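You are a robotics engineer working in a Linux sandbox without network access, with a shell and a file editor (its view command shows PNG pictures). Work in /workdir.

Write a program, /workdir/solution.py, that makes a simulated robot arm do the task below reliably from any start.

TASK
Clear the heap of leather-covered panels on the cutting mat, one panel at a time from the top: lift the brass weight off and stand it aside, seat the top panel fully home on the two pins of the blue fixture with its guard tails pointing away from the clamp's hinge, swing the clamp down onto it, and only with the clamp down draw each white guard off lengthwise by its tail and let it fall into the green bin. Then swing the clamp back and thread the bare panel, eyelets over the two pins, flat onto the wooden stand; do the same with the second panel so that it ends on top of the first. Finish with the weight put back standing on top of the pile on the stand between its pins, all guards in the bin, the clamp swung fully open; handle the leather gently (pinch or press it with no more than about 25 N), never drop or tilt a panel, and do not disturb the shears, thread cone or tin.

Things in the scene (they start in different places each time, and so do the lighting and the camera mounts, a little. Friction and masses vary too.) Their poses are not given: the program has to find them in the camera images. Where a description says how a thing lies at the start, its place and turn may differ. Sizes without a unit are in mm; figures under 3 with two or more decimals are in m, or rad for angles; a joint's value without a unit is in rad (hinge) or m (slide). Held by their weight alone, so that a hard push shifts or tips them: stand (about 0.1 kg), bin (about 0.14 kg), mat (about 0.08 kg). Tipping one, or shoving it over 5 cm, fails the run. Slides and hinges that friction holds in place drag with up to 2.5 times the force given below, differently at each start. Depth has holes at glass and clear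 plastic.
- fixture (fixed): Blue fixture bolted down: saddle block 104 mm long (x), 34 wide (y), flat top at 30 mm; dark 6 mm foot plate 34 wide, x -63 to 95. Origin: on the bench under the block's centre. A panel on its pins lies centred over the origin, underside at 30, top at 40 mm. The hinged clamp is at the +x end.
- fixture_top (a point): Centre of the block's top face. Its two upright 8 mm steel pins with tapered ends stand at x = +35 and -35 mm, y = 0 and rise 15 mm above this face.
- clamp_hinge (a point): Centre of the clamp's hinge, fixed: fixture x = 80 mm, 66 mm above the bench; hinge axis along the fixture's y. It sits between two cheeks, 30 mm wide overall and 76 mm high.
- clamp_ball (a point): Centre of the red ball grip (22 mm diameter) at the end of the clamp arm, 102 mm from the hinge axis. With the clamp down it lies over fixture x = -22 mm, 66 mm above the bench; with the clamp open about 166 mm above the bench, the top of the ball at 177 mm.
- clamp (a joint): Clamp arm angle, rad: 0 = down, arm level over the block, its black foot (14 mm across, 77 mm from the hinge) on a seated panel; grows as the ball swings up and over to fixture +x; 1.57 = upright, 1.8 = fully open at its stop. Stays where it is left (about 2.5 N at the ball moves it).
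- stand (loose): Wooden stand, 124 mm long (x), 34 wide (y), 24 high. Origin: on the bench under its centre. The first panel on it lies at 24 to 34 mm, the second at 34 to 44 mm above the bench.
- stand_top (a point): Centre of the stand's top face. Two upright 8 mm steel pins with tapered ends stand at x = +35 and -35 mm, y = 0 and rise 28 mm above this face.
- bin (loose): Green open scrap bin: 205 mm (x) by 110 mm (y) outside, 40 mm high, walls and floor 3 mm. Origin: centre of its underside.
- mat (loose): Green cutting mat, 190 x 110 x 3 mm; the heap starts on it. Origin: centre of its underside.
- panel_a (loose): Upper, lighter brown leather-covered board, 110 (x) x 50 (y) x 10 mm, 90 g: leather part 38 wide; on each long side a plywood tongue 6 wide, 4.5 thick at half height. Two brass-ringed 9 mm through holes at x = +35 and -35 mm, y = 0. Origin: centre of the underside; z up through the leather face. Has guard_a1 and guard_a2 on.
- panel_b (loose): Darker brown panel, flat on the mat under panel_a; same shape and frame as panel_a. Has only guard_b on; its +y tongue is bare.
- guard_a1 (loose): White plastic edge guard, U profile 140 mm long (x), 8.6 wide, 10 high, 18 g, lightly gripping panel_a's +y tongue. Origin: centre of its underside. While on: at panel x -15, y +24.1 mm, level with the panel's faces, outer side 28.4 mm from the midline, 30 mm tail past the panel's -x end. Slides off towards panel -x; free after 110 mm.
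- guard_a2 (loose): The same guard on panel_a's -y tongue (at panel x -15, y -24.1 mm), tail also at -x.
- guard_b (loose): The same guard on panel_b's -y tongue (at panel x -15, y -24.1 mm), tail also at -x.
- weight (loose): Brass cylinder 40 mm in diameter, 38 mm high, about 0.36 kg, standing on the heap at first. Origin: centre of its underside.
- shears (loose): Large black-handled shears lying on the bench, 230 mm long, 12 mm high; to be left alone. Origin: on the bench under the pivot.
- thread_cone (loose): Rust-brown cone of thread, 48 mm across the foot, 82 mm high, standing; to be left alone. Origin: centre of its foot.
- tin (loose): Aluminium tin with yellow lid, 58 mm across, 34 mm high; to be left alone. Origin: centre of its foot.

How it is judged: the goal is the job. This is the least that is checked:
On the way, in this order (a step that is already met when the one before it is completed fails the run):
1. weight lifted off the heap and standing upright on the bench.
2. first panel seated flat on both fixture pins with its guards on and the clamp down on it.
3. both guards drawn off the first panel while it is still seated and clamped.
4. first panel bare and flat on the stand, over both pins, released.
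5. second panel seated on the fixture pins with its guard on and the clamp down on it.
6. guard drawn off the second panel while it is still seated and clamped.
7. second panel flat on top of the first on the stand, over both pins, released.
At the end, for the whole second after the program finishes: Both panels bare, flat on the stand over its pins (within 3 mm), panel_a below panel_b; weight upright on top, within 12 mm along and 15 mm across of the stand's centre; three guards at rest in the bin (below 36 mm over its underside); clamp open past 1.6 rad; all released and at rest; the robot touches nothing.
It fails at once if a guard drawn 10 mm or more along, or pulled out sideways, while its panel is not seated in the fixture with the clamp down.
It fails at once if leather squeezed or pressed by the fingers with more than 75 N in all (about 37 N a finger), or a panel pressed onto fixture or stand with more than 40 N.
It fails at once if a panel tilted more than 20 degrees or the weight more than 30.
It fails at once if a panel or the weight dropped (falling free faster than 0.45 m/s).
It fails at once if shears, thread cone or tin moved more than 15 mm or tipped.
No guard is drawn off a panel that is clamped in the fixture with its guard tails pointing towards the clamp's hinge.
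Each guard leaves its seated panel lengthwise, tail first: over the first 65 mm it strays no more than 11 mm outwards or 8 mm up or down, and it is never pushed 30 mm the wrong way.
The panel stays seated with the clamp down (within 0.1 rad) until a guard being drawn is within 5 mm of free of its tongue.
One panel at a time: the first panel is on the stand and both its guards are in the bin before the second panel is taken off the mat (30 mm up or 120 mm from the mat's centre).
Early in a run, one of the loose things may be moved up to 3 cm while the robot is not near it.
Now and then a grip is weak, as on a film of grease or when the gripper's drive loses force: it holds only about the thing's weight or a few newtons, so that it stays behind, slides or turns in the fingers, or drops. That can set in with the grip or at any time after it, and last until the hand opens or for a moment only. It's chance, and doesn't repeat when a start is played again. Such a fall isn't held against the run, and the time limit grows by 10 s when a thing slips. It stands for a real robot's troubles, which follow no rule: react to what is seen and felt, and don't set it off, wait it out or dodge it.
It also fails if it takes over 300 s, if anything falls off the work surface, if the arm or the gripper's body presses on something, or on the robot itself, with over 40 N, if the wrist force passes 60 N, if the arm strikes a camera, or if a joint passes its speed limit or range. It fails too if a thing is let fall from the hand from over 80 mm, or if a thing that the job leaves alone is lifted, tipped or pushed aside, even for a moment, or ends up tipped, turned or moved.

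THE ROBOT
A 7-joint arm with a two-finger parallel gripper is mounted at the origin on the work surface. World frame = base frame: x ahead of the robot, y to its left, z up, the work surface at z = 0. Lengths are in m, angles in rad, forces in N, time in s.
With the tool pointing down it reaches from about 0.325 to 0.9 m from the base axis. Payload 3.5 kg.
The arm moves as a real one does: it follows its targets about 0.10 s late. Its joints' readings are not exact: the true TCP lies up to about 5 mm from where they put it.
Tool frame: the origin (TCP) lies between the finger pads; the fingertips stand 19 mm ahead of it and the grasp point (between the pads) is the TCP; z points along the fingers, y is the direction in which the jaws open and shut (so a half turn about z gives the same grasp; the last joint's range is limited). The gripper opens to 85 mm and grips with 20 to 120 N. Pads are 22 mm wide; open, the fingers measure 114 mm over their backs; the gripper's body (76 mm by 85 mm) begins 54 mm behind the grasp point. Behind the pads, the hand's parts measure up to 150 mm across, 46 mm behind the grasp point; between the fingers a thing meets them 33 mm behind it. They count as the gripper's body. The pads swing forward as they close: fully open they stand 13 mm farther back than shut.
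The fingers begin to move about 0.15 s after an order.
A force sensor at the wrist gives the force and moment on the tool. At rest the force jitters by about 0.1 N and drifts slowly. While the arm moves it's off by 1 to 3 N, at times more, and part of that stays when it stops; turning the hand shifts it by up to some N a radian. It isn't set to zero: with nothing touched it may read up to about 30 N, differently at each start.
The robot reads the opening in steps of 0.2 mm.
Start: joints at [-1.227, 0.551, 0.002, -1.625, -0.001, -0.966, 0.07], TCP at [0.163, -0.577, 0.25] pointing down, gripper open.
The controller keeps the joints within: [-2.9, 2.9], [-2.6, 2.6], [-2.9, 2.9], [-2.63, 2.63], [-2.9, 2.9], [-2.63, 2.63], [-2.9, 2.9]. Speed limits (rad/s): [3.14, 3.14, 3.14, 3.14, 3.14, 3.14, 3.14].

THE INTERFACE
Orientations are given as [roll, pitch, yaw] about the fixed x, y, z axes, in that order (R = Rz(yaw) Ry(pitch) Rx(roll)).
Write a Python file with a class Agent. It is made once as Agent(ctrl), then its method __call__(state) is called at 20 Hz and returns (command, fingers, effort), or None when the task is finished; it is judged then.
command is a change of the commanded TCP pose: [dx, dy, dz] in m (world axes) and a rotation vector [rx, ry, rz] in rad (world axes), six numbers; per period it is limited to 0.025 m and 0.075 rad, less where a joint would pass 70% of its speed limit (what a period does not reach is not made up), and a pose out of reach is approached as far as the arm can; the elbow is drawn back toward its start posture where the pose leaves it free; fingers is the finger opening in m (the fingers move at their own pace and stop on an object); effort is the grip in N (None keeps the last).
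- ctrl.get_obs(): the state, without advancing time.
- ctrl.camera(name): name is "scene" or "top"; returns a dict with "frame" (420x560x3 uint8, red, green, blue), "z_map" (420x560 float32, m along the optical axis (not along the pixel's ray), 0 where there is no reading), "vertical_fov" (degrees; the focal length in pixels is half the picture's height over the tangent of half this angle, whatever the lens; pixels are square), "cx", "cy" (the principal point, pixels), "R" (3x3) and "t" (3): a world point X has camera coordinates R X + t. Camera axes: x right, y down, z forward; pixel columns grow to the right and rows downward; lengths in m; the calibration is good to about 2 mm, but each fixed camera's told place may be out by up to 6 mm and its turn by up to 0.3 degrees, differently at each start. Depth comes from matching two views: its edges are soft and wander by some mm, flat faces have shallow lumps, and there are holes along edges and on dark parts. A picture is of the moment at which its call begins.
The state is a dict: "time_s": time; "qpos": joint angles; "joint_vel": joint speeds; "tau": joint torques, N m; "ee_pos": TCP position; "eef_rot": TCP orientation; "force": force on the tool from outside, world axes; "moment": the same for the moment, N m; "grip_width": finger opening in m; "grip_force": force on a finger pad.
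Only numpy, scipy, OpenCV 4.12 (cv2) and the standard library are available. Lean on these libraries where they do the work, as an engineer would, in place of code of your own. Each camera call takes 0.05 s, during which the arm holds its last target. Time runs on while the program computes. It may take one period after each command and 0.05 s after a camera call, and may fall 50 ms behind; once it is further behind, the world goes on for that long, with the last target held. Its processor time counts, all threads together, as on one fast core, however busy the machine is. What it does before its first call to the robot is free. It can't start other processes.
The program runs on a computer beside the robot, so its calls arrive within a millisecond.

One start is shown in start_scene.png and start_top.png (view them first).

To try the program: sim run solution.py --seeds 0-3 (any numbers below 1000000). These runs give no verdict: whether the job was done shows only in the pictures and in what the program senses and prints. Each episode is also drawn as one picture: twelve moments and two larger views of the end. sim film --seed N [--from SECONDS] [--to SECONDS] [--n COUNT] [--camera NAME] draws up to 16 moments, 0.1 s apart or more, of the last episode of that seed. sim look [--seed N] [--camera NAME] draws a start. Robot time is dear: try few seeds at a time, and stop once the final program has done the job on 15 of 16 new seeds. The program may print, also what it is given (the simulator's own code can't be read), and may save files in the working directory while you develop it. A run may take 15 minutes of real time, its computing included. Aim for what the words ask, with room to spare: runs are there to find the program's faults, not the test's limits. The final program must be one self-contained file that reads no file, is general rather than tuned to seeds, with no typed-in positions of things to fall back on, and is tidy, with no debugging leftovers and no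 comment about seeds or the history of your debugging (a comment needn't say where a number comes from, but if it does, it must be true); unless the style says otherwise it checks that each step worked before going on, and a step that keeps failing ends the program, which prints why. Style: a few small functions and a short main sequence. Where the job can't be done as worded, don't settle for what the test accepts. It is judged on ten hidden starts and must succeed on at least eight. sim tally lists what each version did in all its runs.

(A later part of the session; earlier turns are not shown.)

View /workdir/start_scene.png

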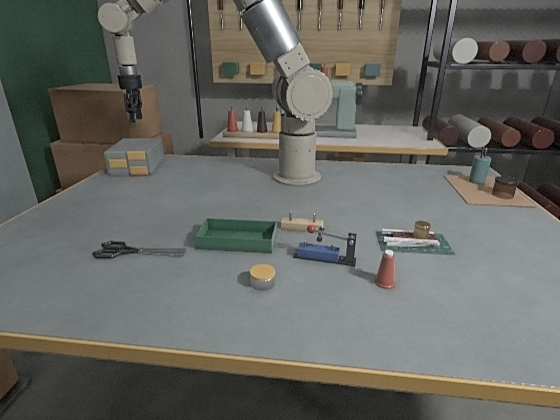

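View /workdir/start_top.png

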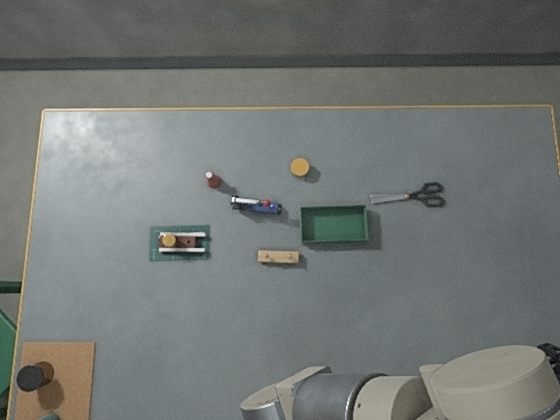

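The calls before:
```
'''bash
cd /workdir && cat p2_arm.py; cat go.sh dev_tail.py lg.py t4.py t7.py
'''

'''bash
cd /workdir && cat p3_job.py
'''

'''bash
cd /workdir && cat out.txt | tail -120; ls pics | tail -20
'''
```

```text


# ---------------------------------------------------------------- the arm

BUMP = 25.0   # a force on the hand that ends any motion


def tip_length(opening):
    """How far the fingertips stand ahead of the TCP at an opening."""
    return np.interp(opening / MM, [0, 30, 40, 57, 70, 85], [19, 18.6, 17.6, 14.6, 11.2, 6]) * MM


def soften(value, dead):
    return np.sign(value) * np.maximum(abs(value) - dead, 0)


class Arm:
    """Motions and touches with the tool pointing down; the jaws close across the hand's yaw."""

    def __init__(self, ctrl):
        self.state = ctrl.get_obs()
        self.fingers, self.effort = 0.085, 20.0
        self.held, self.weak = None, False   # the width of what is gripped; whether the grip has failed
        self.can_let_go = lambda: True
        self.zero, self.zero_moment = self.force, self.moment
        self.rebase()

    tcp = property(lambda self: np.array(self.state["ee_pos"]))
    force = property(lambda self: np.array(self.state["force"]))
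    moment = property(lambda self: np.array(self.state["moment"]))
    width = property(lambda self: self.state["grip_width"])
    jaw = property(lambda self: np.array([-np.sin(self.yaw), np.cos(self.yaw), 0.0]))
    pose = property(lambda self: np.r_[self.target[:2], self.yaw])
    actual = property(lambda self: np.r_[self.tcp[:2], self.yaw])

    def rebase(self):
        """Take the pose the arm rests in for its commanded pose."""
        self.target = self.tcp
        self.rotation = Rotation.from_euler("xyz", self.state["eef_rot"])
        heading = self.state["qpos"][0] - self.state["qpos"][6]
        self.yaw = heading + wrap(self.state["eef_rot"][2] - heading)

    def step(self, target=None, yaw=None, limit=BUMP):
        target = self.target if target is None else np.array(target, float)
        self.yaw = self.yaw if yaw is None else yaw
        rotation = Rotation.from_euler("xyz", [np.pi, 0, self.yaw])
        command = np.r_[target - self.target, (rotation * self.rotation.inv()).as_rotvec()]
        self.target, self.rotation = target, rotation
        yield command, self.fingers, self.effort
        if self.held and self.width < self.held - 2.5 * MM:
            self.held = None
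            raise Failed("it slipped out of the fingers")
        if self.held:
            self.weak = self.weak or self.state["grip_force"] < 0.3 * self.effort
            if self.weak and self.can_let_go():
                raise Failed("the grip went weak")
        if np.linalg.norm(self.force - self.zero) > limit:
            yield from self.halt()
            raise Failed("the hand ran into something")

    def halt(self):
        """Stop where the hand is, rather than where it was going."""
        stop = self.tcp
        while (gap := np.linalg.norm(stop - self.target)) > 1e-6:
            change = (stop - self.target) * min(1, 20 * MM / gap)
            self.target = self.target + change
            yield np.r_[change, 0, 0, 0], self.fingers, self.effort

    def wait(self, seconds):
        for _ in range(round(seconds / DT)):
            yield from self.step()

    def settle(self):
        """Let the arm come to rest, touching nothing, and zero the force."""
        forces, places = [], []
        for tick in range(16):
            yield from self.step()
            forces.append(np.r_[self.force, self.moment])
            places.append(self.tcp)
            if tick >= 4 and np.ptp(places[-3:], axis=0).max() < 0.25 * MM:
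                break
        self.zero, self.zero_moment = np.split(np.mean(forces[-3:], axis=0), 2)

    def follow(self, path, speed, limit=BUMP):
        """Run along rows of [x, y, z, yaw], starting and stopping smoothly."""
        legs = np.diff(path, axis=0)
        times = np.maximum(np.linalg.norm(legs[:, :3], axis=1) / speed, abs(legs[:, 3]) / 1.15)
        times = np.r_[0, np.cumsum(times + 1e-9)]
        cruise = max(int(np.ceil(times[-1] / DT)), 1)
        ramp = np.hanning(int(np.clip(5 + 20 * speed * min(times[-1] / 0.4, 1), 6, 13)))[1:-1]
        progress = np.cumsum(np.convolve(np.ones(cruise), ramp))
        for t in progress / progress[-1] * times[-1]:
            row = [np.interp(t, times, column) for column in path.T]
            yield from self.step(row[:3], row[3], limit)

    def move(self, xy=None, z=None, yaw=None, speed=0.2, limit=BUMP):
        start = np.r_[self.target, self.yaw]
        goal = np.r_[start[:2] if xy is None else xy[:2], start[2] if z is None else z,
                     start[3] if yaw is None else yaw]
        if abs(goal - start).max() > 0.1 * MM:
            yield from self.follow(np.array([start, goal]), speed, limit)

    def nearest_yaw(self, yaw, xy, period=np.pi):
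        """The equivalent yaw that needs the least turning and leaves the last joint room."""
        options = wrap(yaw) + period * np.arange(-3, 4)
        strain = np.maximum(abs(options - np.arctan2(xy[1], xy[0])) - 2.3, 0)
        return options[np.argmin(abs(options - self.yaw) + 100 * strain)]

    def open_to(self, opening):
        self.held = None
        self.fingers = min(opening, 0.085)
        for _ in range(24):
            if abs(self.width - self.fingers) < 1.5 * MM:
                break
            yield from self.step(limit=np.inf)

    def pinch(self, size, effort):
        """Close slowly on a thing of known size, moving the hand over to its middle."""
        yield from self.settle()
        self.effort = effort
        jaw, centred, widths = self.jaw, False, []
        for _ in range(80):
            self.fingers = max(self.fingers - 1.3 * MM, size - 7 * MM, 0)
            give = soften((self.force - self.zero) @ jaw, 0.5) * 0.08 * MM
            yield from self.step(self.target + jaw * give)
            widths.append(self.width)
            if not centred and self.state["grip_force"] > 0.05 and self.width > size + 3 * MM:
                centred, gap, self.fingers = True, (self.width - size) / 2, self.width
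                yield from self.step()
                mx, my, _ = self.moment - self.zero_moment
                yield from self.move(self.target + jaw * gap * np.sign(jaw @ [-my, mx, 0]), speed=0.05)
            elif len(widths) > 5 and np.ptp(widths[-4:]) < 0.3 * MM and self.fingers < size - 3 * MM:
                break
        if abs(self.width + 1 * MM - size) > 3 * MM:
            raise Failed(f"the fingers closed to {self.width / MM:.0f} mm instead of {size / MM:.0f} mm")
        self.held, self.weak = self.width, False

    def press(self, floor, careful, limit=4.0):
        """Go down, yielding sideways and in yaw, until stopped by about `limit`; False if nothing stops it.

        It creeps through the (low, high) spans of height in `careful`, where contact is expected.
        """
        heights = []
        while self.tcp[2] > floor and len(heights) < 300:
            force = self.force - self.zero
            target = self.target + np.r_[soften(force[:2], 1.0) * 0.08 * MM, 0]
            if force[2] > limit:
                target[2] = max(target[2], self.tcp[2] - 0.4 * MM) + 0.02 * MM * min(force[2] - limit, 5)
            else:
                gap = min(max(target[2] - high, low - self.tcp[2], 0) for low, high in careful)
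                target[2] -= min(0.007 + 4 * gap, 0.017) * DT * (1 - max(force[2], 0) / limit) ** 2
            twist = soften((self.moment - self.zero_moment)[2], 0.025)
            yield from self.step(target, self.yaw + 0.012 * twist, limit=35)
            heights.append(self.tcp[2])
            if force[2] > 0.6 * limit and len(heights) > 5 and heights[-5] - heights[-1] < 0.12 * MM:
                return True
        return False

    def release(self, slack=12 * MM):
        """Take any strain off the thing and open the fingers."""
        self.held = None
        yield from self.move(self.tcp, self.tcp[2], limit=np.inf)
        yield from self.open_to(self.width + slack)


# ---------------------------------------------------------------- getting about

CELL = 5 * MM
MAP_CORNER = np.array([0.0, -0.75])
MAP = MAP_CORNER + np.moveaxis(np.mgrid[:220, :300], 0, -1) * CELL


def lookup(raster, xy):
    i = np.clip(np.rint((xy - MAP_CORNER) / CELL).astype(int), 0, np.array(raster.shape) - 1)
    return raster[i[..., 0], i[..., 1]]


def paint(raster, pose, box, value, grow=0.0):
    """Raise the cells under a rectangle (mm, in the pose's frame) to a value."""
    x0, x1, y0, y1 = np.array(box) * MM + [-grow, grow, -grow, grow]
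    corners = (to_world(pose, [(x0, y0), (x1, y0), (x1, y1), (x0, y1)]) - MAP_CORNER) / CELL
    mask = np.zeros(raster.shape, np.uint8)
    cv2.fillConvexPoly(mask, np.rint(corners[:, ::-1] * 16).astype(np.int32), 1, shift=4)
    np.maximum(raster, mask * value, out=raster)


def probes(box, rise=0.0, spacing=32):
    """Points covering a rectangle (mm) as rows [x, y, height above the lowest part that moves]."""
    x0, x1, y0, y1 = box
    xs, ys = (np.linspace(a, b, int(np.ceil((b - a) / spacing)) + 1) for a, b in ((x0, x1), (y0, y1)))
    return np.array([(x * MM, y * MM, rise) for x in xs for y in ys])


def plan_route(start, goal, body, heights, risk, lowest, height_cost):
    """A curve of [x, y, z, yaw] that keeps `body` above `heights`, low and clear of risky ground."""
    length = dist(start, goal)
    bends = grid(-200, 200, -200, 200, 40).reshape(-1, 2) * np.clip(length / 0.25, 0.3, 1.2)
    phase = np.linspace(0, np.pi, int(length / 0.012) + 16)
    s = (1 - np.cos(phase)) / 2
    xy = start[:2] + np.outer(s, goal[:2] - start[:2]) + bends[:, None] * np.sin(phase)[:, None]
    yaw = start[2] + s * (goal[2] - start[2])
    swept = xy[:, :, None] + np.array([body[:, :2] @ turn(a).T for a in yaw])
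    need = np.maximum((lookup(heights, swept) - body[:, 2]).max(2), lowest)
    along = np.c_[np.zeros(len(xy)), np.cumsum(np.linalg.norm(np.diff(xy, axis=1), axis=2), axis=1)]
    radius = np.linalg.norm(xy, axis=2)
    beyond = np.maximum(min(0.37, radius[0, 0], radius[0, -1]) - radius, radius - 0.85).clip(0).max(1)
    exposure = lookup(risk, swept[:, 1:, body[:, 2] == 0]).mean(2)
    best = np.argmin((np.diff(along) * (1 + exposure)).sum(1) + height_cost * need.max(1) + 100 * beyond)
    apart = abs(along[best][:, None] - along[best])
    z = (need[best] - 0.8 * np.maximum(apart - 20 * MM, 0)).max(1)
    return np.c_[xy[best], np.maximum(ndimage.gaussian_filter1d(z, 1.0), need[best]), yaw]
#!/bin/bash
cd /workdir; cat p1_vision.py p2_arm.py p3_job.py > solution.py; cat solution.py dev_tail.py $EXTRA > dev.py
sim run dev.py --seeds $1 > out.txt 2>&1
python3 - <<'P'
import re,os
s=None
for l in open('out.txt'):
    m=re.match(r'seed (\d+):',l)
    if m: s=m[1]
    m=re.search(r'LOG (\S+)',l)
    if m:
        import pickle,glob
        fs=sorted(glob.glob(m[1]+'*')); d=[pickle.load(open(f,'rb')) for f in fs]; pickle.dump((d[0],d[1:]),open(f'data/run{s}.pkl','wb')); [os.remove(f) for f in fs]
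    else: print(l,end='')
P


# ---- development recording
import pickle, time, traceback
LOG, VIEWS, TAG = [], [], []
def _wrap(cls, name, show=None):
    f = getattr(cls, name)
    def g(self, *a, **k):
        arm = getattr(self, 'arm', self); t0 = arm.state['time_s']; TAG.append(name if name != 'attempt' else a[0])
        try:
            r = yield from f(self, *a, **k)
        finally:
            TAG.pop()
        if show: show(self, t0, arm.state['time_s'], a, r)
        return r
    setattr(cls, name, g)
def mm(x): return np.round(np.asarray(x)*1e3,1).tolist()
_wrap(Job, 'attempt', lambda s,t0,t1,a,r: print('%.0f-%.0f %s'%(t0,t1,a[0])))
for n in ('look','travel','reach','set_down','feel_top','draw_guard','square_stand','lift_weight','pick_panel'): _wrap(Job, n)
for n in ('pinch','release','settle'): _wrap(Arm, n)
NP=[0]
def _p(s,t0,t1,a,r): NP[0]+=1
_wrap(Arm,'press',_p)
_th=Job.thread
def th(s,panel,pose,level,pins,period):
    NP[0]=0; TAG.append('thread')
    try: r=yield from _th(s,panel,pose,level,pins,period)
    finally: TAG.pop()
    print('   thread off',mm(to_local(pose,panel.pose[:2])),'dz',mm(r-s.frame.bench(pose)),'tries',NP[0]); return r
Job.thread=th
_add=Calibration.add
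def add(s,name,seen,felt):
    print('   cal',name,mm(felt[:2]-seen[:2]),'resid',mm(felt[:2]-s.to_arm(seen[:2]))); _add(s,name,seen,felt)
Calibration.add=add
_vi=View.__init__
def vi(s,shots,mount=None):
    if mount: VIEWS.append(([dict(c,R=mount[0],t=mount[1]) for c in shots],'/'.join(TAG)))
    _vi(s,shots,mount)
View.__init__=vi
_A=Agent
class Agent(_A):
    def __call__(s, st):
        try: r=_A.__call__(s, st)
        except Exception: traceback.print_exc(file=__import__('sys').stdout); r=None
        LOG.append(dict(st,cmd=s.arm.target.copy(),yaw=s.arm.yaw,f=s.arm.fingers,zero=s.arm.zero,held=s.arm.held,tag='/'.join(TAG)))
        if r is None or (st['time_s']>296 and not hasattr(s,'d')):
            s.d=1; fn='data/r%d.pkl'%(time.time_ns()//1000%10**10); pickle.dump(LOG,open(fn,'wb')); [pickle.dump(v,open(fn+'.%03d'%i,'wb')) for i,v in enumerate(VIEWS)]; print('LOG',fn)
        return r
import pickle,numpy as np,sys
np.set_printoptions(precision=1,suppress=True,linewidth=200,floatmode='fixed')
log,views=pickle.load(open(f'data/run{sys.argv[1]}.pkl','rb'))
t0,t1=float(sys.argv[2]),float(sys.argv[3]); k=int(sys.argv[4]) if len(sys.argv)>4 else 1
tag=None;m0=None
for i,l in enumerate(log):
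    if t0<=l['time_s']<=t1:
        if m0 is None or l['tag'].endswith('settle'): m0=l['moment']
        if (k>0 and i%k==0) or (k==0 and l['tag']!=tag):
            print('%.2f'%l['time_s'],l['ee_pos']*1e3,(l['cmd']-l['ee_pos'])*1e3,'y%.2f'%l['yaw'],l['force']-l['zero'],(l['moment']-m0)*100,'%.1f %.1f %.0f'%(l['f']*1e3,l['grip_width']*1e3,l['grip_force']),l['tag'].partition('/')[2])
        tag=l['tag']
from solution import *
import pickle,sys
log,views=pickle.load(open(f'data/run{sys.argv[1]}.pkl','rb'))
ids=[int(a) for a in sys.argv[2:]]
for i,(s,t) in enumerate(views): print(i,t)
cv2.imwrite('a.png',np.vstack([cv2.resize(views[i][0][0]['frame'][130:330,110:450,::-1],None,fx=3,fy=3,interpolation=cv2.INTER_CUBIC) for i in ids]))
from solution import *
import pickle,sys
r=[]
for seed in sys.argv[1:]:
    log,views=pickle.load(open(f'data/run{seed}.pkl','rb'))
    print('min grip force while held',min(l['grip_force'] for l in log if l['held']))
    w=find_weight(View(views[0][0]),[.023])[0]
    row=[]
    for s,top,sides in (([s for s,t in views[::2] if t.startswith('feeling')][-1],.023,(1,-1)),([s for s,t in views[::2] if t.startswith('piling')][0],.013,(-1,))):
        v=View(s); c=min(leather_patches(v),key=lambda p:dist(p[0],w))[0]; f=fit_panel(v,c,top,sides); print(seed,f.round(4))
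        p=np.clip(v.sample(v.rgb*130,to_world(f,grid(-100,70,-40,40,.4)),top),0,255).astype(np.uint8)[...,::-1].copy()
        q=lambda x,y:(int((x+100)/.4),int((y+40)/.4))
        cv2.rectangle(p,q(-85,-28.4),q(55,28.4),(0,0,255))
        for x in(-35,35): cv2.circle(p,q(x,0),22,(0,255,0))
        r.append(p)
cv2.imwrite('a.png',np.vstack([np.hstack(r[i:i+4]) for i in range(0,len(r),4)]))
```

```text


# ---------------------------------------------------------------- the job

PARKS = np.array([[0.28, 0.48], [0.25, -0.5]])   # where the hand waits, out of the camera's way
BIN_BOX, STAND_BOX = (-102.5, 102.5, -55, 55), (-62, 62, -25, 25)
STROKES = 130 * MM, 117 * MM   # how far a guard is drawn: with plenty to spare, or where room is short
TAIL_GRIP = -72 * MM
PIN_SEARCH = np.array([(0, 0), (2.5, 0), (-2.5, 0), (5, 0), (-5, 0), (0, 2.5), (0, -2.5)]) * MM


def same_pose(a, b, period):
    return dist(a, b) < 5 * MM and abs(wrap(a[2] - b[2], period)) < 0.05


class Panel:
    """A panel, the sides it has guards on, and where it was last known to be."""

    def __init__(self, sides, top):
        self.sides, self.top, self.pose = sides, top, None
        self.undisturbed = True

    def grasp(self):
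        """The point to grip, over the centre of mass, and the width there."""
        right, left = (GUARD_Y + GUARD_W / 2 if s in self.sides else TONGUE_Y for s in (-1, 1))
        guards = 18 * len(self.sides)
        return np.array([-15 * MM * guards / (90 + guards), (left - right) / 2]), left + right


class Load:
    """The thing in the hand: its pose in the hand's frame, its outline and where it can be put down."""

    def __init__(self, thing, pose, box, level, hand, below, taken):
        self.thing, self.origin, self.level, self.below, self.taken = thing, pose, level, below, taken
        self.grip = np.r_[to_local(hand, pose[:2]), pose[2] - hand[2]]
        self.body = probes(box)
        self.body[:, :2] = to_world(self.grip, self.body[:, :2])
        self.landing = False

    def pose(self, hand):
        return shifted(hand, *self.grip)

    def level_below(self, hand):
        """The height of the surface below, if that is bare bench or the place it was taken from."""
        if self.level is not None and dist(self.pose(hand), self.origin) < 3 * MM:
            return self.level
        return None if lookup(self.taken, to_world(hand, self.body[:, :2])).any() else 0.0


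class Job:
    def __init__(self, ctrl, arm):
        self.ctrl, self.arm = ctrl, arm
        self.frame = Calibration()
        self.panels = [Panel((1, -1), HEAP_TOP), Panel((-1,), MAT_T + PANEL_T)]
        self.pin = self.squared = self.load = None
        self.piled = self.binned = self.white_in_bin = 0
        self.stroke = STROKES[0]
        self.stand_seen, self.bystanders = None, []
        arm.can_let_go = self.can_let_go
        self.mounts = {name: View([ctrl.camera(name)]).levelled() for name in ("top", "scene")}

    def run(self):
        self.survey()
        self.bin_start = self.frame.to_camera(self.bin)
        yield from self.attempt("standing the weight aside", self.weight_aside)
        yield from self.attempt("opening the clamp", self.swing_clamp, CLAMP_OPEN)
        yield from self.attempt("feeling for the fixture", self.feel_fixture)
        yield from self.attempt("making room to draw the guards", self.clear_lane)
        for panel in self.panels:
            yield from self.attempt("seating a panel", self.seat_panel, panel)
            yield from self.attempt("closing the clamp", self.swing_clamp, 0.0)
            for side in panel.sides:
                yield from self.attempt("binning a guard", self.bin_guard, panel, side)
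            yield from self.attempt("opening the clamp", self.swing_clamp, CLAMP_OPEN)
            yield from self.attempt("piling a panel on the stand", self.pile_panel, panel)
        yield from self.attempt("putting the weight on the pile", self.weight_on_pile)

    def attempt(self, name, step, *args):
        """Run a step; after a failure put things down, look again and repeat it."""
        for tries in range(6):
            self.again = tries > 0
            try:
                if self.again:
                    yield from self.back_off()
                    yield from self.look()
                return (yield from step(*args))
            except Failed as error:
                reason = error
                print(f"{self.arm.state['time_s']:.0f} s, {name}: {reason}")
        yield from self.back_off()
        raise Failed(f"{name} keeps failing: {reason}")

    def back_off(self):
        """Put down whatever is still in the hand, and clear off upward."""
        arm = self.arm
        if arm.held and self.load:
            level = self.load.level_below(arm.pose)
            self.load.landing = True
            if level is None or not arm.weak:
                yield from arm.move(z=arm.target[2] + 8 * MM, speed=0.04, limit=np.inf)
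            if level is None:
                yield from self.travel(self.spare_place(arm.target))
            yield from self.set_down(level or 0.0)
        if self.load:
            self.leave()
        if arm.fingers < arm.width - 1 * MM:
            yield from arm.release()
        yield from arm.move(arm.tcp, z=arm.tcp[2] + 30 * MM, speed=0.1, limit=np.inf)

    def can_let_go(self):
        """Whether to stop for a weak grip: not over things that the load would tumble on."""
        load = self.load
        return load is None or (not load.landing and load.level_below(self.arm.pose) is not None)

    # ------------------------------------------------------------ looking

    def look(self, near=None):
        """Take the arm out of the picture, on the side of the hand or of a given place, and survey."""
        arm = self.arm
        park = PARKS[np.argmin(dist(PARKS, arm.target if near is None else near))]
        bearing = np.arctan2(park[1], park[0])
        yield from self.travel(np.r_[park, np.clip(arm.yaw, bearing - 2.3, bearing + 2.3)], 0.17)
        yield from arm.wait(0.1)
        self.survey()
        yield from arm.step()
        if not self.frame.heights or np.linalg.norm(arm.tcp - arm.target) > 2 * MM:
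            yield from arm.wait(0.6)
            arm.rebase()

    def photograph(self, name, count):
        return View([self.ctrl.camera(name) for _ in range(count)], self.mounts[name])

    def survey(self):
        """Take pictures and bring what is known of the scene up to date."""
        view = self.view = self.photograph("top", 3)
        if self.pin is None:
            self.fixture_seen = find_fixture(view)
        self.bin_seen = find_bin(view)
        self.track_stand()
        self.weight_seen, self.weight_level = find_weight(view, (0, HEAP_TOP, PILE_TOP))
        self.clamp = find_clamp((view, self.photograph("scene", 1)), self.fixture_seen)
        x, z = ball_place(self.clamp)
        known = np.array([self.weight_seen, self.stand_seen[:2]])
        found = find_bystanders(view, known, (to_world(self.fixture_seen, (x, 0)), z))
        self.bystanders = found if len(found) >= min(len(self.bystanders), 2) else self.bystanders
        ground = MAP + self.frame.to_camera(self.fixture[:2]) - self.fixture[:2]
        self.clutter = view.sample(clutter_mask(view).astype(np.float32), ground, 5 * MM) > 0.5

    def track_stand(self):
        """Follow the stand, or the pile on it; what was felt of it holds until it is seen to move."""
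        try:
            if self.piled:
                self.stand_seen = fit_panel(self.view, self.stand_seen, self.panels[self.piled - 1].top, ())
            else:
                self.stand_seen = find_stand(self.view)
        except Failed:
            if self.stand_seen is None:
                raise
            return   # something lies on it
        if self.squared is not None and not same_pose(self.frame.to_arm(self.stand_seen), self.squared, np.pi):
            self.squared = None

    @property
    def fixture(self):
        pose = self.frame.to_arm(self.fixture_seen)
        return pose if self.pin is None else shifted(np.r_[self.pin, pose[2]], PIN_X)

    bin = property(lambda self: self.frame.to_arm(self.bin_seen))
    weight = property(lambda self: self.frame.to_arm(self.weight_seen))
    stand = property(lambda self: self.frame.to_arm(self.stand_seen) if self.squared is None else self.squared)

    def obstacles(self, grow, with_bin=True):
        """A map of the heights of the things on the bench."""
        heights = np.zeros(MAP.shape[:2])
        x, z = np.array(ball_place(self.clamp)) / MM
        things = [(self.fixture, (-63, 95, -17, 17), FIXTURE_TOP + FIXTURE_PIN),
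                  (self.fixture, (min(x - 11, 72), max(x + 11, 95), -15, 15), (z + 18) * MM),
                  (self.stand, STAND_BOX, STAND_TOP + STAND_PIN)]
        things += [(p.pose, (-85, 55, -29, 29), p.top) for p in self.panels if p.pose is not None]
        things += [(np.r_[self.frame.to_arm(c), 0], np.array([-r, r, -r, r]) / MM, h)
                   for c, r, h in self.bystanders]
        if with_bin:
            things.append((self.bin, BIN_BOX, BIN_H))
        if not (self.load and self.load.thing == "weight"):
            things.append((np.r_[self.weight, 0], (-20, 20, -20, 20), self.weight_level + WEIGHT_H))
        for pose, box, height in things:
            paint(heights, pose, box, height, grow)
        return heights

    def spare_place(self, near):
        """A pose on bare bench, close by, with room for the load and the fingers."""
        taken = self.obstacles(0) + self.clutter
        paint(taken, self.fixture, (-230, 120, -50, 50), 1)
        paint(taken, self.stand, STAND_BOX, 1, 15 * MM)
        if not self.lane_is_clear(STROKES[0], [self.bin], 0)[0]:
            paint(taken, self.bin, BIN_BOX, 1, 40 * MM)
        room = ndimage.distance_transform_edt(taken == 0) * CELL
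        radius = np.linalg.norm(MAP, axis=2)
        wanted = np.hypot(*self.load.body[:, :2].T).max() + 35 * MM
        fits = (room > wanted) & (radius > 0.4) & (radius < 0.8) & (MAP[..., 0] > 0.36)
        if not fits.any():
            raise Failed("there is no room on the bench")
        cost = dist(MAP, near) + 0.4 * dist(MAP, self.stand) - 0.5 * np.minimum(room, wanted + 20 * MM)
        return np.r_[MAP[fits][cost[fits].argmin()], self.arm.yaw]

    # ------------------------------------------------------------ moving things

    def travel(self, goal, lowest=0.0, opening=None):
        """Bring the hand over a pose, with the fingertips or the load clear of everything."""
        arm = self.arm
        half = max(arm.width, opening or 0) / MM / 2 + 15
        body = [probes((-13, 13, -half, half)), probes((-20, 20, -75, 75), 55 * MM),
                probes((-45, 45, -45, 45), 60 * MM)]
        heights = np.maximum(self.obstacles(9 * MM), 12 * MM * self.clutter)
        if self.load:
            body.append(self.load.body)
            below, margin, speed = self.load.below, 9 * MM, 0.25
            risk = 3.0 * (heights > 25 * MM) + self.clutter
            for centre, _, _ in self.bystanders:
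                paint(risk, np.r_[centre, 0], (-55, 55, -55, 55), 20)
        else:
            below, margin, speed, risk = tip_length(0), 18 * MM, 0.42, 0 * heights
            lowest = max(lowest, 30 * MM)
        path = plan_route(arm.pose, goal, np.vstack(body), heights, risk, lowest, 20 if self.load else 2)
        path[:, 2] += margin + below + self.frame.bench(goal)
        run = np.r_[0, np.cumsum(dist(path[1:], path[:-1]))]
        path[:, 2] = np.maximum(path[:, 2], arm.target[2] - 0.5 * run)
        if self.load:   # it may have slid down in the fingers, so the last stretch down is left to feel
            path[:, 2] = np.minimum(np.maximum.accumulate(path[:, 2]), path[:, 2] + 25 * MM)
        yield from arm.move(z=path[0, 2], speed=0.1 if self.load else 0.25)
        if opening is not None:
            arm.fingers = opening
        yield from arm.follow(path, speed)

    def reach(self, pose, top, tips, size, slack):
        """Put the open fingers around a thing of height `top`; closed on it, their tips are at `tips`."""
        arm = self.arm
        goal = np.r_[pose[:2], arm.nearest_yaw(pose[2], pose)]
        if dist(goal, arm.target) > 15 * MM or arm.width > 1 * MM:
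            yield from self.travel(goal, top, opening=size + slack)
        yield from arm.open_to(size + slack)
        yield from arm.move(goal, yaw=goal[2])
        bench = self.frame.bench(pose)
        yield from arm.move(z=min(arm.target[2], bench + top + 7 * MM + tip_length(size + slack)), speed=0.15)
        arm.zero = arm.force
        yield from arm.move(z=bench + tips + tip_length(size), speed=0.025, limit=7.0)

    def take(self, thing, pose, box, level):
        """Note that the thing at `pose`, lying at `level`, is now in the hand."""
        arm = self.arm
        taken = ndimage.distance_transform_edt(self.obstacles(0) + self.clutter == 0) * CELL < 25 * MM
        below = arm.tcp[2] - self.frame.bench(pose) - level
        self.load = Load(thing, pose, box, None if thing == "guard" else level, arm.actual, below, taken)

    def leave(self):
        """Note that the load is no longer in the hand; returns where it was left."""
        load, self.load = self.load, None
        pose = load.pose(self.arm.actual)
        if isinstance(load.thing, Panel):
            load.thing.pose = pose
        return pose

    def carry(self, pose, period):
        """Bring the load over `pose`, which repeats every `period` of yaw."""
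        grip = self.load.grip
        yaw = self.arm.nearest_yaw(pose[2] - grip[2], pose, period)
        yield from self.travel(np.r_[pose[:2] - turn(yaw) @ grip[:2], yaw])
        self.load.landing = True

    def set_down(self, level):
        """Lower the load onto the surface beneath it and let go; returns its pose."""
        arm = self.arm
        self.load.landing = True
        yield from arm.settle()
        z = self.frame.bench(arm.target) + level + self.load.below
        yield from arm.press(z - 6 * MM, [(-1, z + 2 * MM)])
        pose = self.leave()
        yield from arm.release()
        return pose

    def feel_top(self, xy, height, doubt):
        """Touch a surface with the closed fingers; returns the height the arm reads for it."""
        arm = self.arm
        yield from self.travel(np.r_[xy[:2], arm.nearest_yaw(xy[2], xy)], height, opening=0.0)
        yield from arm.open_to(0.0)
        z = self.frame.bench(xy) + height + tip_length(0)
        yield from arm.move(z=z + doubt, speed=0.1)
        yield from arm.settle()
        if not (yield from arm.press(z - doubt, [(-1, 1)], limit=3.0)):
            raise Failed("the fingers did not find it")
        top = arm.tcp[2] - tip_length(0)
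        yield from arm.move(z=arm.tcp[2] + 12 * MM)
        return top

    def feel_centre(self, pose, top, tips, size, slack, effort):
        """Pinch a round thing from two sides; ends holding it and returns its centre."""
        arm = self.arm
        yield from self.reach(pose, top, tips, size, slack)
        yield from arm.pinch(size, 20)
        first, jaw = arm.tcp, arm.jaw
        yield from arm.release(slack)
        yaw = arm.nearest_yaw(arm.yaw + np.pi / 2, first)
        yield from arm.move(yaw=yaw)
        yield from arm.pinch(size, effort)
        return (arm.tcp + jaw * ((first - arm.tcp) @ jaw))[:2]
< truncated lines 306-356 >
...---------------------- the fixture

    def swing_clamp(self, goal):
        """Take the ball and swing the clamp until it is felt to stop."""
        arm, fixture = self.arm, self.fixture
        x, z = ball_place(self.clamp)
        yield from self.reach(shifted(fixture, x), z + BALL_D / 2, z - 16 * MM, BALL_D, 20 * MM)
        yield from arm.pinch(BALL_D, 25)
        axis, up = np.r_[turn(fixture[2])[:, 0], 0], np.array([0, 0, 1.0])
        hinge = arm.target - axis * (x - HINGE_X) - up * (z - HINGE_Z)
        angle, sense, rate, drags = self.clamp, (1 if goal > 0 else -1), 0.0, [6.0]
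        while sense * (angle - goal) < 0.3:
            actual = np.arctan2((arm.tcp - hinge) @ up, (hinge - arm.tcp) @ axis)
            tangent = up * np.cos(actual) + axis * np.sin(actual)
            force = arm.force - arm.zero
            resistance, left = -sense * force @ tangent, sense * (goal - actual)
            if left > 0.12:
                drags.append(resistance)
            elif resistance > np.clip(np.median(drags[-5:]), 3, 9) + 5:
                break
            give = soften(force - tangent * (force @ tangent), 1.0) * [0.09, 0.09, 0.035] * MM
            hinge = hinge + give - tangent * (give @ tangent)
            rate = min(rate + 0.15, 0.9, max(2.5 * (left - 0.1), 0.11 if sense < 0 else 0.25))
            angle += sense * rate * DT
            yield from arm.step(hinge + LEVER * (up * np.sin(angle) - axis * np.cos(angle)))
        else:
            raise Failed("the clamp was not felt to stop")
        self.clamp = goal
        yield from arm.release(16 * MM)

    def feel_fixture(self):
        """Find the pin away from the hinge by touch."""
        pin = shifted(self.fixture, -PIN_X)
        felt = yield from self.feel_centre(pin, FIXTURE_TOP + FIXTURE_PIN, FIXTURE_TOP + 6 * MM, PIN_D, 14 * MM, 20)
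        yield from self.arm.release()
        yield from self.look(self.panels[0].pose)
        self.frame.add("fixture", to_world(self.fixture_seen, (-PIN_X, 0)), felt)
        self.pin = felt

    def lane_is_clear(self, stroke, bin_poses, margin):
        """For each pose of the bin, whether it leaves room for the guards and fingers to be drawn back."""
        lane = to_world(self.fixture, probes((-86 - stroke / MM, -60, -37, 37), spacing=12)[:, :2])
        return np.array([(abs(to_local(p, lane)) > BIN_HALF + margin).any(1).all() for p in bin_poses])

    def clear_lane(self):
        """If the bin stands where the guards are drawn, slide it just out of the way."""
        if not self.lane_is_clear(STROKES[0], [self.bin], 0)[0]:
            goal = self.bin_berth()
            if goal is not None:
                yield from self.slide_bin(goal)
                yield from self.look()
        strokes = [s for s in STROKES if self.lane_is_clear(s, [self.bin], -2 * MM)[0]]
        if not strokes:
            raise Failed("the bin blocks the guards' way out and has no room within 5 cm")
        self.stroke = strokes[0]

    def bin_berth(self):
        """The least shift and turn of the bin that clears the lane without touching anything."""
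        own = np.zeros(MAP.shape[:2])
        paint(own, self.bin, BIN_BOX, 1, 16 * MM)
        taken = self.obstacles(3 * MM, with_bin=False) + (self.clutter & (own == 0))
        paint(taken, self.stand, (-20, 20, -36, 36), 1)   # room for the fingers
        outline = np.array(box_edges(-106, 106, -58, 58, 0))[:, :2]
        now, origin = self.bin, self.frame.to_arm(self.bin_start)
        moves = np.array([np.r_[d, a] for d in grid(-44, 44, -44, 44, 4).reshape(-1, 2)
                          if max(np.hypot(*d), dist(now[:2] + d, origin)) < 44.5 * MM
                          for a in np.radians(np.arange(-60, 61, 6))])
        moves = moves[np.argsort(np.hypot(moves[:, 0], moves[:, 1]) + 0.08 * abs(moves[:, 2]))]
        for stroke in STROKES:
            for move in moves[self.lane_is_clear(stroke, now + moves, 3 * MM)]:
                swept = np.array([to_world(now + s * move, outline) for s in (0.25, 0.5, 0.75, 1)])
                if not lookup(taken, swept).any():
                    return now + move
        return None

    def slide_bin(self, goal):
        """Take the bin by the long wall away from the fixture and slide it to a pose."""
        arm, start = self.arm, self.bin
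        side = -np.sign(to_local(start, self.fixture[:2])[1])
        yield from self.reach(shifted(start, 0, side * 53.5 * MM), BIN_H, 24 * MM, 3 * MM, 20 * MM)
        yield from arm.pinch(3 * MM, 40)
        wall = to_local(start, arm.target[:2])
        path = [np.r_[to_world(p, wall), arm.target[2], arm.yaw + p[2] - start[2]]
                for p in np.linspace(start, goal, 12)]
        yield from arm.follow(np.array(path), 0.04)
        yield from arm.release()
        self.bin_seen = self.frame.to_camera(goal)

    # ------------------------------------------------------------ the panels

    def locate(self, panel):
        """Find a panel in the last pictures; one that has been mishandled is also felt for height."""
        view, other = self.view, self.panels[self.panels[0] is panel]
        near, elsewhere = self.frame.to_camera(panel.pose), self.frame.to_camera(other.pose)
        together = dist(near, elsewhere) < 60 * MM
        patches = [(c, h) for c, h in leather_patches(view)
                   if dist(c, near) < 0.2 and (together or dist(c, elsewhere) > 60 * MM)]
        if not patches:
            raise Failed("the panel is not to be seen lying flat")
        centre, height = min(patches, key=lambda patch: dist(patch[0], near))
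        if not panel.undisturbed:
            panel.pose = self.frame.to_arm(fit_panel(view, centre, height, panel.sides))
            panel.top = height
            felt = yield from self.feel_top(panel.pose, height, 10 * MM)
            panel.top = felt - self.frame.bench(panel.pose)
        panel.pose = self.frame.to_arm(fit_panel(view, centre, panel.top, panel.sides))

    def pick_panel(self, panel):
        arm = self.arm
        point, size = panel.grasp()
        underside = panel.top - PANEL_T
        slack = 9 * MM if dist(panel.pose, self.fixture) < 10 * MM else 15 * MM
        yield from self.reach(shifted(panel.pose, *point), panel.top, underside + 1.8 * MM, size, slack)
        panel.undisturbed = False
        yield from arm.pinch(size, 20)
        along = to_local(np.r_[arm.tcp[:2], panel.pose[2]], panel.pose[:2])[0]
        held = shifted(np.r_[arm.tcp[:2], panel.pose[2]], along, -point[1])
        self.take(panel, held, (-85 if panel.sides else -55, 55, -28, 28), underside)
        yield from arm.move(z=arm.target[2] + 6 * MM, speed=0.03)

    def thread(self, panel, pose, level, pins, period):
        """Lower the panel in the hand over two pins that rise to `pins`, until it lies at `level`.

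        Returns the height the arm reads for the bench there.
        """
        arm, load = self.arm, self.load
        bench = self.frame.bench(pose) + load.below
        careful = [(bench + pins - 4 * MM, bench + pins + 2 * MM), (-1, bench + level + 2 * MM)]
        yield from self.carry(pose, period)
        hand = arm.pose
        for offset in PIN_SEARCH:
            yield from arm.move(z=max(arm.target[2], bench + pins + 3 * MM), speed=0.04)
            yield from arm.move(to_world(hand, offset))
            yield from arm.settle()
            if not (yield from arm.press(bench + level - 4 * MM, careful)):
                self.leave()
                raise Failed("the panel slid in the fingers")
            short = arm.tcp[2] - bench - level
            if short < 8 * MM:
                break
        else:
            raise Failed("the eyelets did not find the pins")
        self.leave()
        panel.top, height = level + PANEL_T, arm.tcp[2] - load.below - level
        yield from arm.release(7 * MM)
        if short > 2.5 * MM:
            raise Failed("the panel was not felt to go fully home")
        return height

    def lies_at(self, panel, pose, level, period):
        return same_pose(panel.pose, pose, period) and abs(panel.top - PANEL_T - level) < 2.5 * MM

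    def seat_panel(self, panel):
        fixture = self.fixture
        yield from self.locate(panel)
        if not self.lies_at(panel, fixture, FIXTURE_TOP, 2 * np.pi):
            seen = self.frame.to_camera(panel.pose)
            yield from self.pick_panel(panel)
            picked = self.load.origin
            height = yield from self.thread(panel, fixture, FIXTURE_TOP, FIXTURE_TOP + FIXTURE_PIN, 2 * np.pi)
            self.frame.add_height("fixture", fixture, height)
            self.frame.add("panel", seen, to_world(picked, -to_local(fixture, panel.pose[:2])))
        panel.pose, panel.top, panel.undisturbed = fixture, FIXTURE_TOP + PANEL_T, True
        self.before_drawing = self.view

    def square_stand(self):
        """Pinch the stand across, then a pin along, which leaves it exactly where the arm felt it."""
        arm, stand = self.arm, self.stand
        yield from self.reach(stand, STAND_TOP, 10 * MM, BLOCK_W, 12 * MM)
        yield from arm.pinch(BLOCK_W, 20)
        stand = shifted(stand, 0, to_local(stand, arm.tcp[:2])[1])
        yield from arm.release()
        end = -np.sign(to_local(stand, self.bin[:2])[0]) * PIN_X
        top = STAND_TOP + STAND_PIN
        yield from self.reach(shifted(stand, end, 0, np.pi / 2), top, top - 15 * MM, PIN_D, 14 * MM)
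        yield from arm.pinch(PIN_D, 20)
        self.squared = shifted(stand, to_local(stand, arm.tcp[:2])[0] - end)
        yield from arm.release()

    def pile_panel(self, panel):
        level = STAND_TOP + self.piled * PANEL_T
        if not panel.undisturbed:
            yield from self.locate(panel)
        if not self.lies_at(panel, self.stand, level, np.pi):
            if self.squared is None and not self.piled and dist(panel.pose, self.stand) > 0.1:
                yield from self.square_stand()
            yield from self.pick_panel(panel)
            yield from self.thread(panel, self.stand, level, STAND_TOP + STAND_PIN, np.pi)
            self.squared = panel.pose
            yield from self.look(self.weight if self.piled else self.panels[1].pose)
            seen = fit_panel(self.view, self.frame.to_camera(panel.pose), panel.top, ())
            if dist(self.frame.to_arm(seen), panel.pose) > 8 * MM:
                raise Failed("the panel is not on the stand")
            self.frame.add("stand", seen, panel.pose)
            self.stand_seen, self.squared = seen, panel.pose
        self.piled += 1

    # ------------------------------------------------------------ the guards

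    def room_beside(self, side):
        """How far from the fixture's midline the tin stands, if it is beside a guard's way out."""
        places = [(to_local(self.fixture, self.frame.to_arm(c)), radius) for c, radius, _ in self.bystanders]
        return min([side * y - r for (x, y), r in places if -240 * MM < x < -40 * MM and side * y > 0], default=1)

    def draw_guard(self, side, drawn):
        """Draw a guard, already out by `drawn`, lengthwise off its tongue."""
        arm, fixture, room = self.arm, self.fixture, self.room_beside(side)
        # With the tin close by the fingertips stay above its lid; with it closer still, the tail as well.
        tips = FIXTURE_TOP + (5.5 if room < 44 * MM else 1.5) * MM
        rise = 6 * MM if room < 31 * MM else 0.0
        grip = shifted(fixture, TAIL_GRIP - drawn, side * GUARD_Y)
        yield from self.reach(grip, FIXTURE_TOP + PANEL_T, tips, GUARD_W, 9 * MM)
        yield from arm.pinch(GUARD_W, 40)
        path = [np.r_[to_world(np.r_[arm.target[:2], fixture[2]], (-x, 0)), arm.target[2] + z, arm.yaw]
                for x, z in ((0, 0), (10 * MM, rise), (self.stroke - drawn, rise))]
        yield from arm.follow(np.array(path), 0.04 if rise else 0.07)
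        yield from arm.wait(0.15)
        pose = shifted(fixture, -15 * MM - self.stroke, side * GUARD_Y)
        self.take("guard", pose, (-70, 70, -5, 5), FIXTURE_TOP + rise)

    def lost_guards(self):
        """Guards in sight that are neither in the bin nor on a panel, as (pose, top)."""
        lost = []
        for seen, top in stray_guards(self.view, self.before_drawing):
            pose = self.frame.to_arm(seen)
            ends = to_local(self.bin, to_world(pose, [(-65 * MM, 0), (65 * MM, 0)]))
            if (abs(ends) > BIN_HALF).any() and min(dist(pose, p.pose) for p in self.panels) > 55 * MM:
                lost.append((pose, top))
        return lost

    def pick_up_guard(self, pose, top):
        """Pick up a fallen guard where there is most room for the fingers."""
        own = np.zeros(MAP.shape[:2])
        paint(own, pose, (-70, 70, -5, 5), 1, 7 * MM)
        room = ndimage.distance_transform_edt(~self.clutter | (own > 0)) * CELL
        along = np.linspace(-55, 55, 23) * MM
        space = np.minimum(lookup(room, to_world(pose, np.c_[along, 0 * along])), 40 * MM)
        grip = shifted(pose, along[np.argmax(space - 0.05 * abs(along))])
        yield from self.reach(grip, top, max(top - 12 * MM, 2.5 * MM), GUARD_W + 1 * MM, 11 * MM)
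        yield from self.arm.pinch(GUARD_W + 1 * MM, 40)
        self.take("guard", pose, (-70, 70, -5, 5), top - 10 * MM)

    def drop_in_bin(self):
        """Let the guard in the hand fall from just above the bin's floor, beside the others."""
        arm = self.arm
        place = shifted(self.bin, 0, (self.binned - 1) * 24 * MM * np.sign(np.sin(self.bin[2])))
        yield from self.carry(place, np.pi)
        z = self.frame.bench(place) + self.load.below
        arm.zero = arm.force
        yield from arm.move(z=z + 24 * MM, speed=0.06, limit=10.0)
        yield from arm.settle()
        yield from arm.press(z + 9 * MM, [(-1, z)])
        self.leave()
        yield from arm.release(8 * MM)

    def bin_guard(self, panel, side):
        drawn = guard_on_tongue(self.view, self.before_drawing, self.fixture_seen, side) if self.again else 0.0
        if drawn is not None:
            yield from self.draw_guard(side, drawn)
        elif self.lost_guards():
            yield from self.pick_up_guard(*self.lost_guards()[0])
        released = self.load is not None
        if released:
            yield from self.drop_in_bin()
            yield from self.look()
        white = guards_in_bin(self.view, self.bin_seen)
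        if white < self.white_in_bin + 0.35 and (not released or self.lost_guards()):   # it may lie on another
            raise Failed("the guard is not in the bin")
        self.white_in_bin, self.binned = white, self.binned + 1
        panel.sides = tuple(s for s in panel.sides if s != side)


class Agent:
    def __init__(self, ctrl):
        self.arm = Arm(ctrl)
        self.steps = Job(ctrl, self.arm).run()

    def __call__(self, state):
        self.arm.state = state
        try:
            return next(self.steps, None)
        except Failed as error:
            print(f"Giving up: {error}")
            return None
```

```text
    183-197 putting the weight on the pile
    LOG data/r6186742936.pkl
seed 302: ran (196.87 s, 1.68 s of it while the program computed)
  peaks (forces smoothed over 0.04 s; joint_speed as a share of its limit): {'wrist_N': 17.46, 'joint_speed': 0.4}
  printed:
       cal weight [-0.5, 6.3] resid [-0.5, 6.3]
       cal weight aside [-0.4, 5.4] resid [0.1, -0.8]
    0-25 standing the weight aside
    25-33 opening the clamp
       cal fixture [1.3, 2.5] resid [1.5, -2.8]
    33-45 feeling for the fixture
    45-45 making room to draw the guards
       thread off [-0.3, 0.4] dz 0.3 tries 1
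       cal panel [0.2, 6.6] resid [0.5, 0.4]
    45-57 seating a panel
    57-67 closing the clamp
    67-79 binning a guard
    79-92 binning a guard
    92-101 opening the clamp
       thread off [0.1, -0.0] dz -0.4 tries 1
       cal stand [1.0, 1.3] resid [1.1, -2.0]
    101-125 piling a panel on the stand
       thread off [-0.4, 0.4] dz -0.0 tries 1
       cal panel [0.3, 6.9] resid [0.5, 0.5]
    125-137 seating a panel
    137-146 closing the clamp
    146-161 binning a guard
    161-170 opening the clamp
       thread off [0.0, -0.1] dz -0.2 tries 1
       cal stand [1.2, 1.3] resid [0.5, -0.6]
    170-183 piling a panel on the stand
    183-195 putting the weight on the pile
    LOG data/r6186747731.pkl
seed 303: ran (210.92 s, 1.77 s of it while the program computed)
  peaks (forces smoothed over 0.04 s; joint_speed as a share of its limit): {'wrist_N': 15.78, 'joint_speed': 0.39}
  printed:
       cal weight [-2.0, 5.6] resid [-2.0, 5.6]
       cal weight aside [-0.8, 6.5] resid [1.1, 0.9]
    0-26 standing the weight aside
    26-34 opening the clamp
       cal fixture [1.9, 3.0] resid [2.3, -3.0]
    34-45 feeling for the fixture
    45-57 making room to draw the guards
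       thread off [0.3, -0.0] dz 0.1 tries 1
       cal panel [-1.9, 5.5] resid [-0.1, -0.3]
    57-70 seating a panel
    70-79 closing the clamp
    79-92 binning a guard
    92-105 binning a guard
    105-114 opening the clamp
       thread off [0.0, -0.1] dz -0.2 tries 1
       cal stand [3.5, -1.5] resid [2.3, -3.2]
    114-140 piling a panel on the stand
       thread off [0.1, 0.1] dz 0.1 tries 1
       cal panel [-1.9, 5.4] resid [0.1, -0.1]
    140-151 seating a panel
    151-160 closing the clamp
    160-173 binning a guard
    173-182 opening the clamp
       thread off [0.0, -0.1] dz -0.0 tries 1
       cal stand [4.0, -3.5] resid [0.8, -2.5]
    182-196 piling a panel on the stand
    196-209 putting the weight on the pile
    LOG data/r6202377432.pkl
seed 304: ran (193.52 s, 1.62 s of it while the program computed)
  peaks (forces smoothed over 0.04 s; joint_speed as a share of its limit): {'wrist_N': 17.32, 'joint_speed': 0.44}
  printed:
       cal weight [1.3, -2.0] resid [1.3, -2.0]
       cal weight aside [1.8, -1.5] resid [0.5, 0.4]
    0-25 standing the weight aside
    25-33 opening the clamp
       cal fixture [1.0, -4.1] resid [-0.8, -2.5]
    33-46 feeling for the fixture
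    46-46 making room to draw the guards
       thread off [0.2, -0.0] dz 0.4 tries 1
       cal panel [1.3, -2.0] resid [-0.0, -0.2]
    46-57 seating a panel
    57-66 closing the clamp
    66-78 binning a guard
    78-91 binning a guard
    91-100 opening the clamp
       thread off [0.0, -0.1] dz -0.1 tries 1
       cal stand [1.8, -2.8] resid [1.0, 0.4]
    100-124 piling a panel on the stand
       thread off [0.1, 0.0] dz 0.1 tries 1
       cal panel [1.5, -2.1] resid [0.2, -0.2]
    124-135 seating a panel
    135-145 closing the clamp
    145-157 binning a guard
    157-166 opening the clamp
       thread off [0.0, -0.1] dz -0.2 tries 1
       cal stand [2.1, -2.5] resid [0.5, 0.4]
    166-179 piling a panel on the stand
    179-192 putting the weight on the pile
    LOG data/r6500808991.pkl
seed 305: ran (242.68 s, 2.38 s of it while the program computed)
  peaks (forces smoothed over 0.04 s; joint_speed as a share of its limit): {'wrist_N': 14.46, 'joint_speed': 0.5}
  printed:
       cal weight [2.9, -0.5] resid [2.9, -0.5]
       cal weight aside [5.6, -0.6] resid [2.8, -0.2]
    0-26 standing the weight aside
    26-33 opening the clamp
       cal fixture [7.0, -4.6] resid [1.4, -3.4]
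    33-45 feeling for the fixture
    45-45 making room to draw the guards
    64 s, seating a panel: the eyelets did not find the pins
    100 s, seating a panel: the eyelets did not find the pins
    133 s, seating a panel: the eyelets did not find the pins
    167 s, seating a panel: the eyelets did not find the pins
    200 s, seating a panel: the eyelets did not find the pins
    234 s, seating a panel: the eyelets did not find the pins
    Giving up: seating a panel keeps failing: the eyelets did not find the pins
    LOG data/r6521121791.pkl
seed 300 drawn, picture: /workdir/pics/film_52_300.png
seed 301 drawn, picture: /workdir/pics/film_52_301.png
seed 302 drawn, picture: /workdir/pics/film_52_302.png
seed 303 drawn, picture: /workdir/pics/film_52_303.png
seed 304 drawn, picture: /workdir/pics/film_52_304.png
seed 305 drawn, picture: /workdir/pics/film_52_305.png
6 run
look_82.png
look_83.png
look_84.png
look_85.png
look_86.png
look_87.png
look_88.png
look_89.png
look_9.png
look_90.png
look_91.png
look_92.png
look_93.png
look_94.png
look_95.png
look_96.png
look_97.png
look_98.png
look_99.png
part_0_0.png
```

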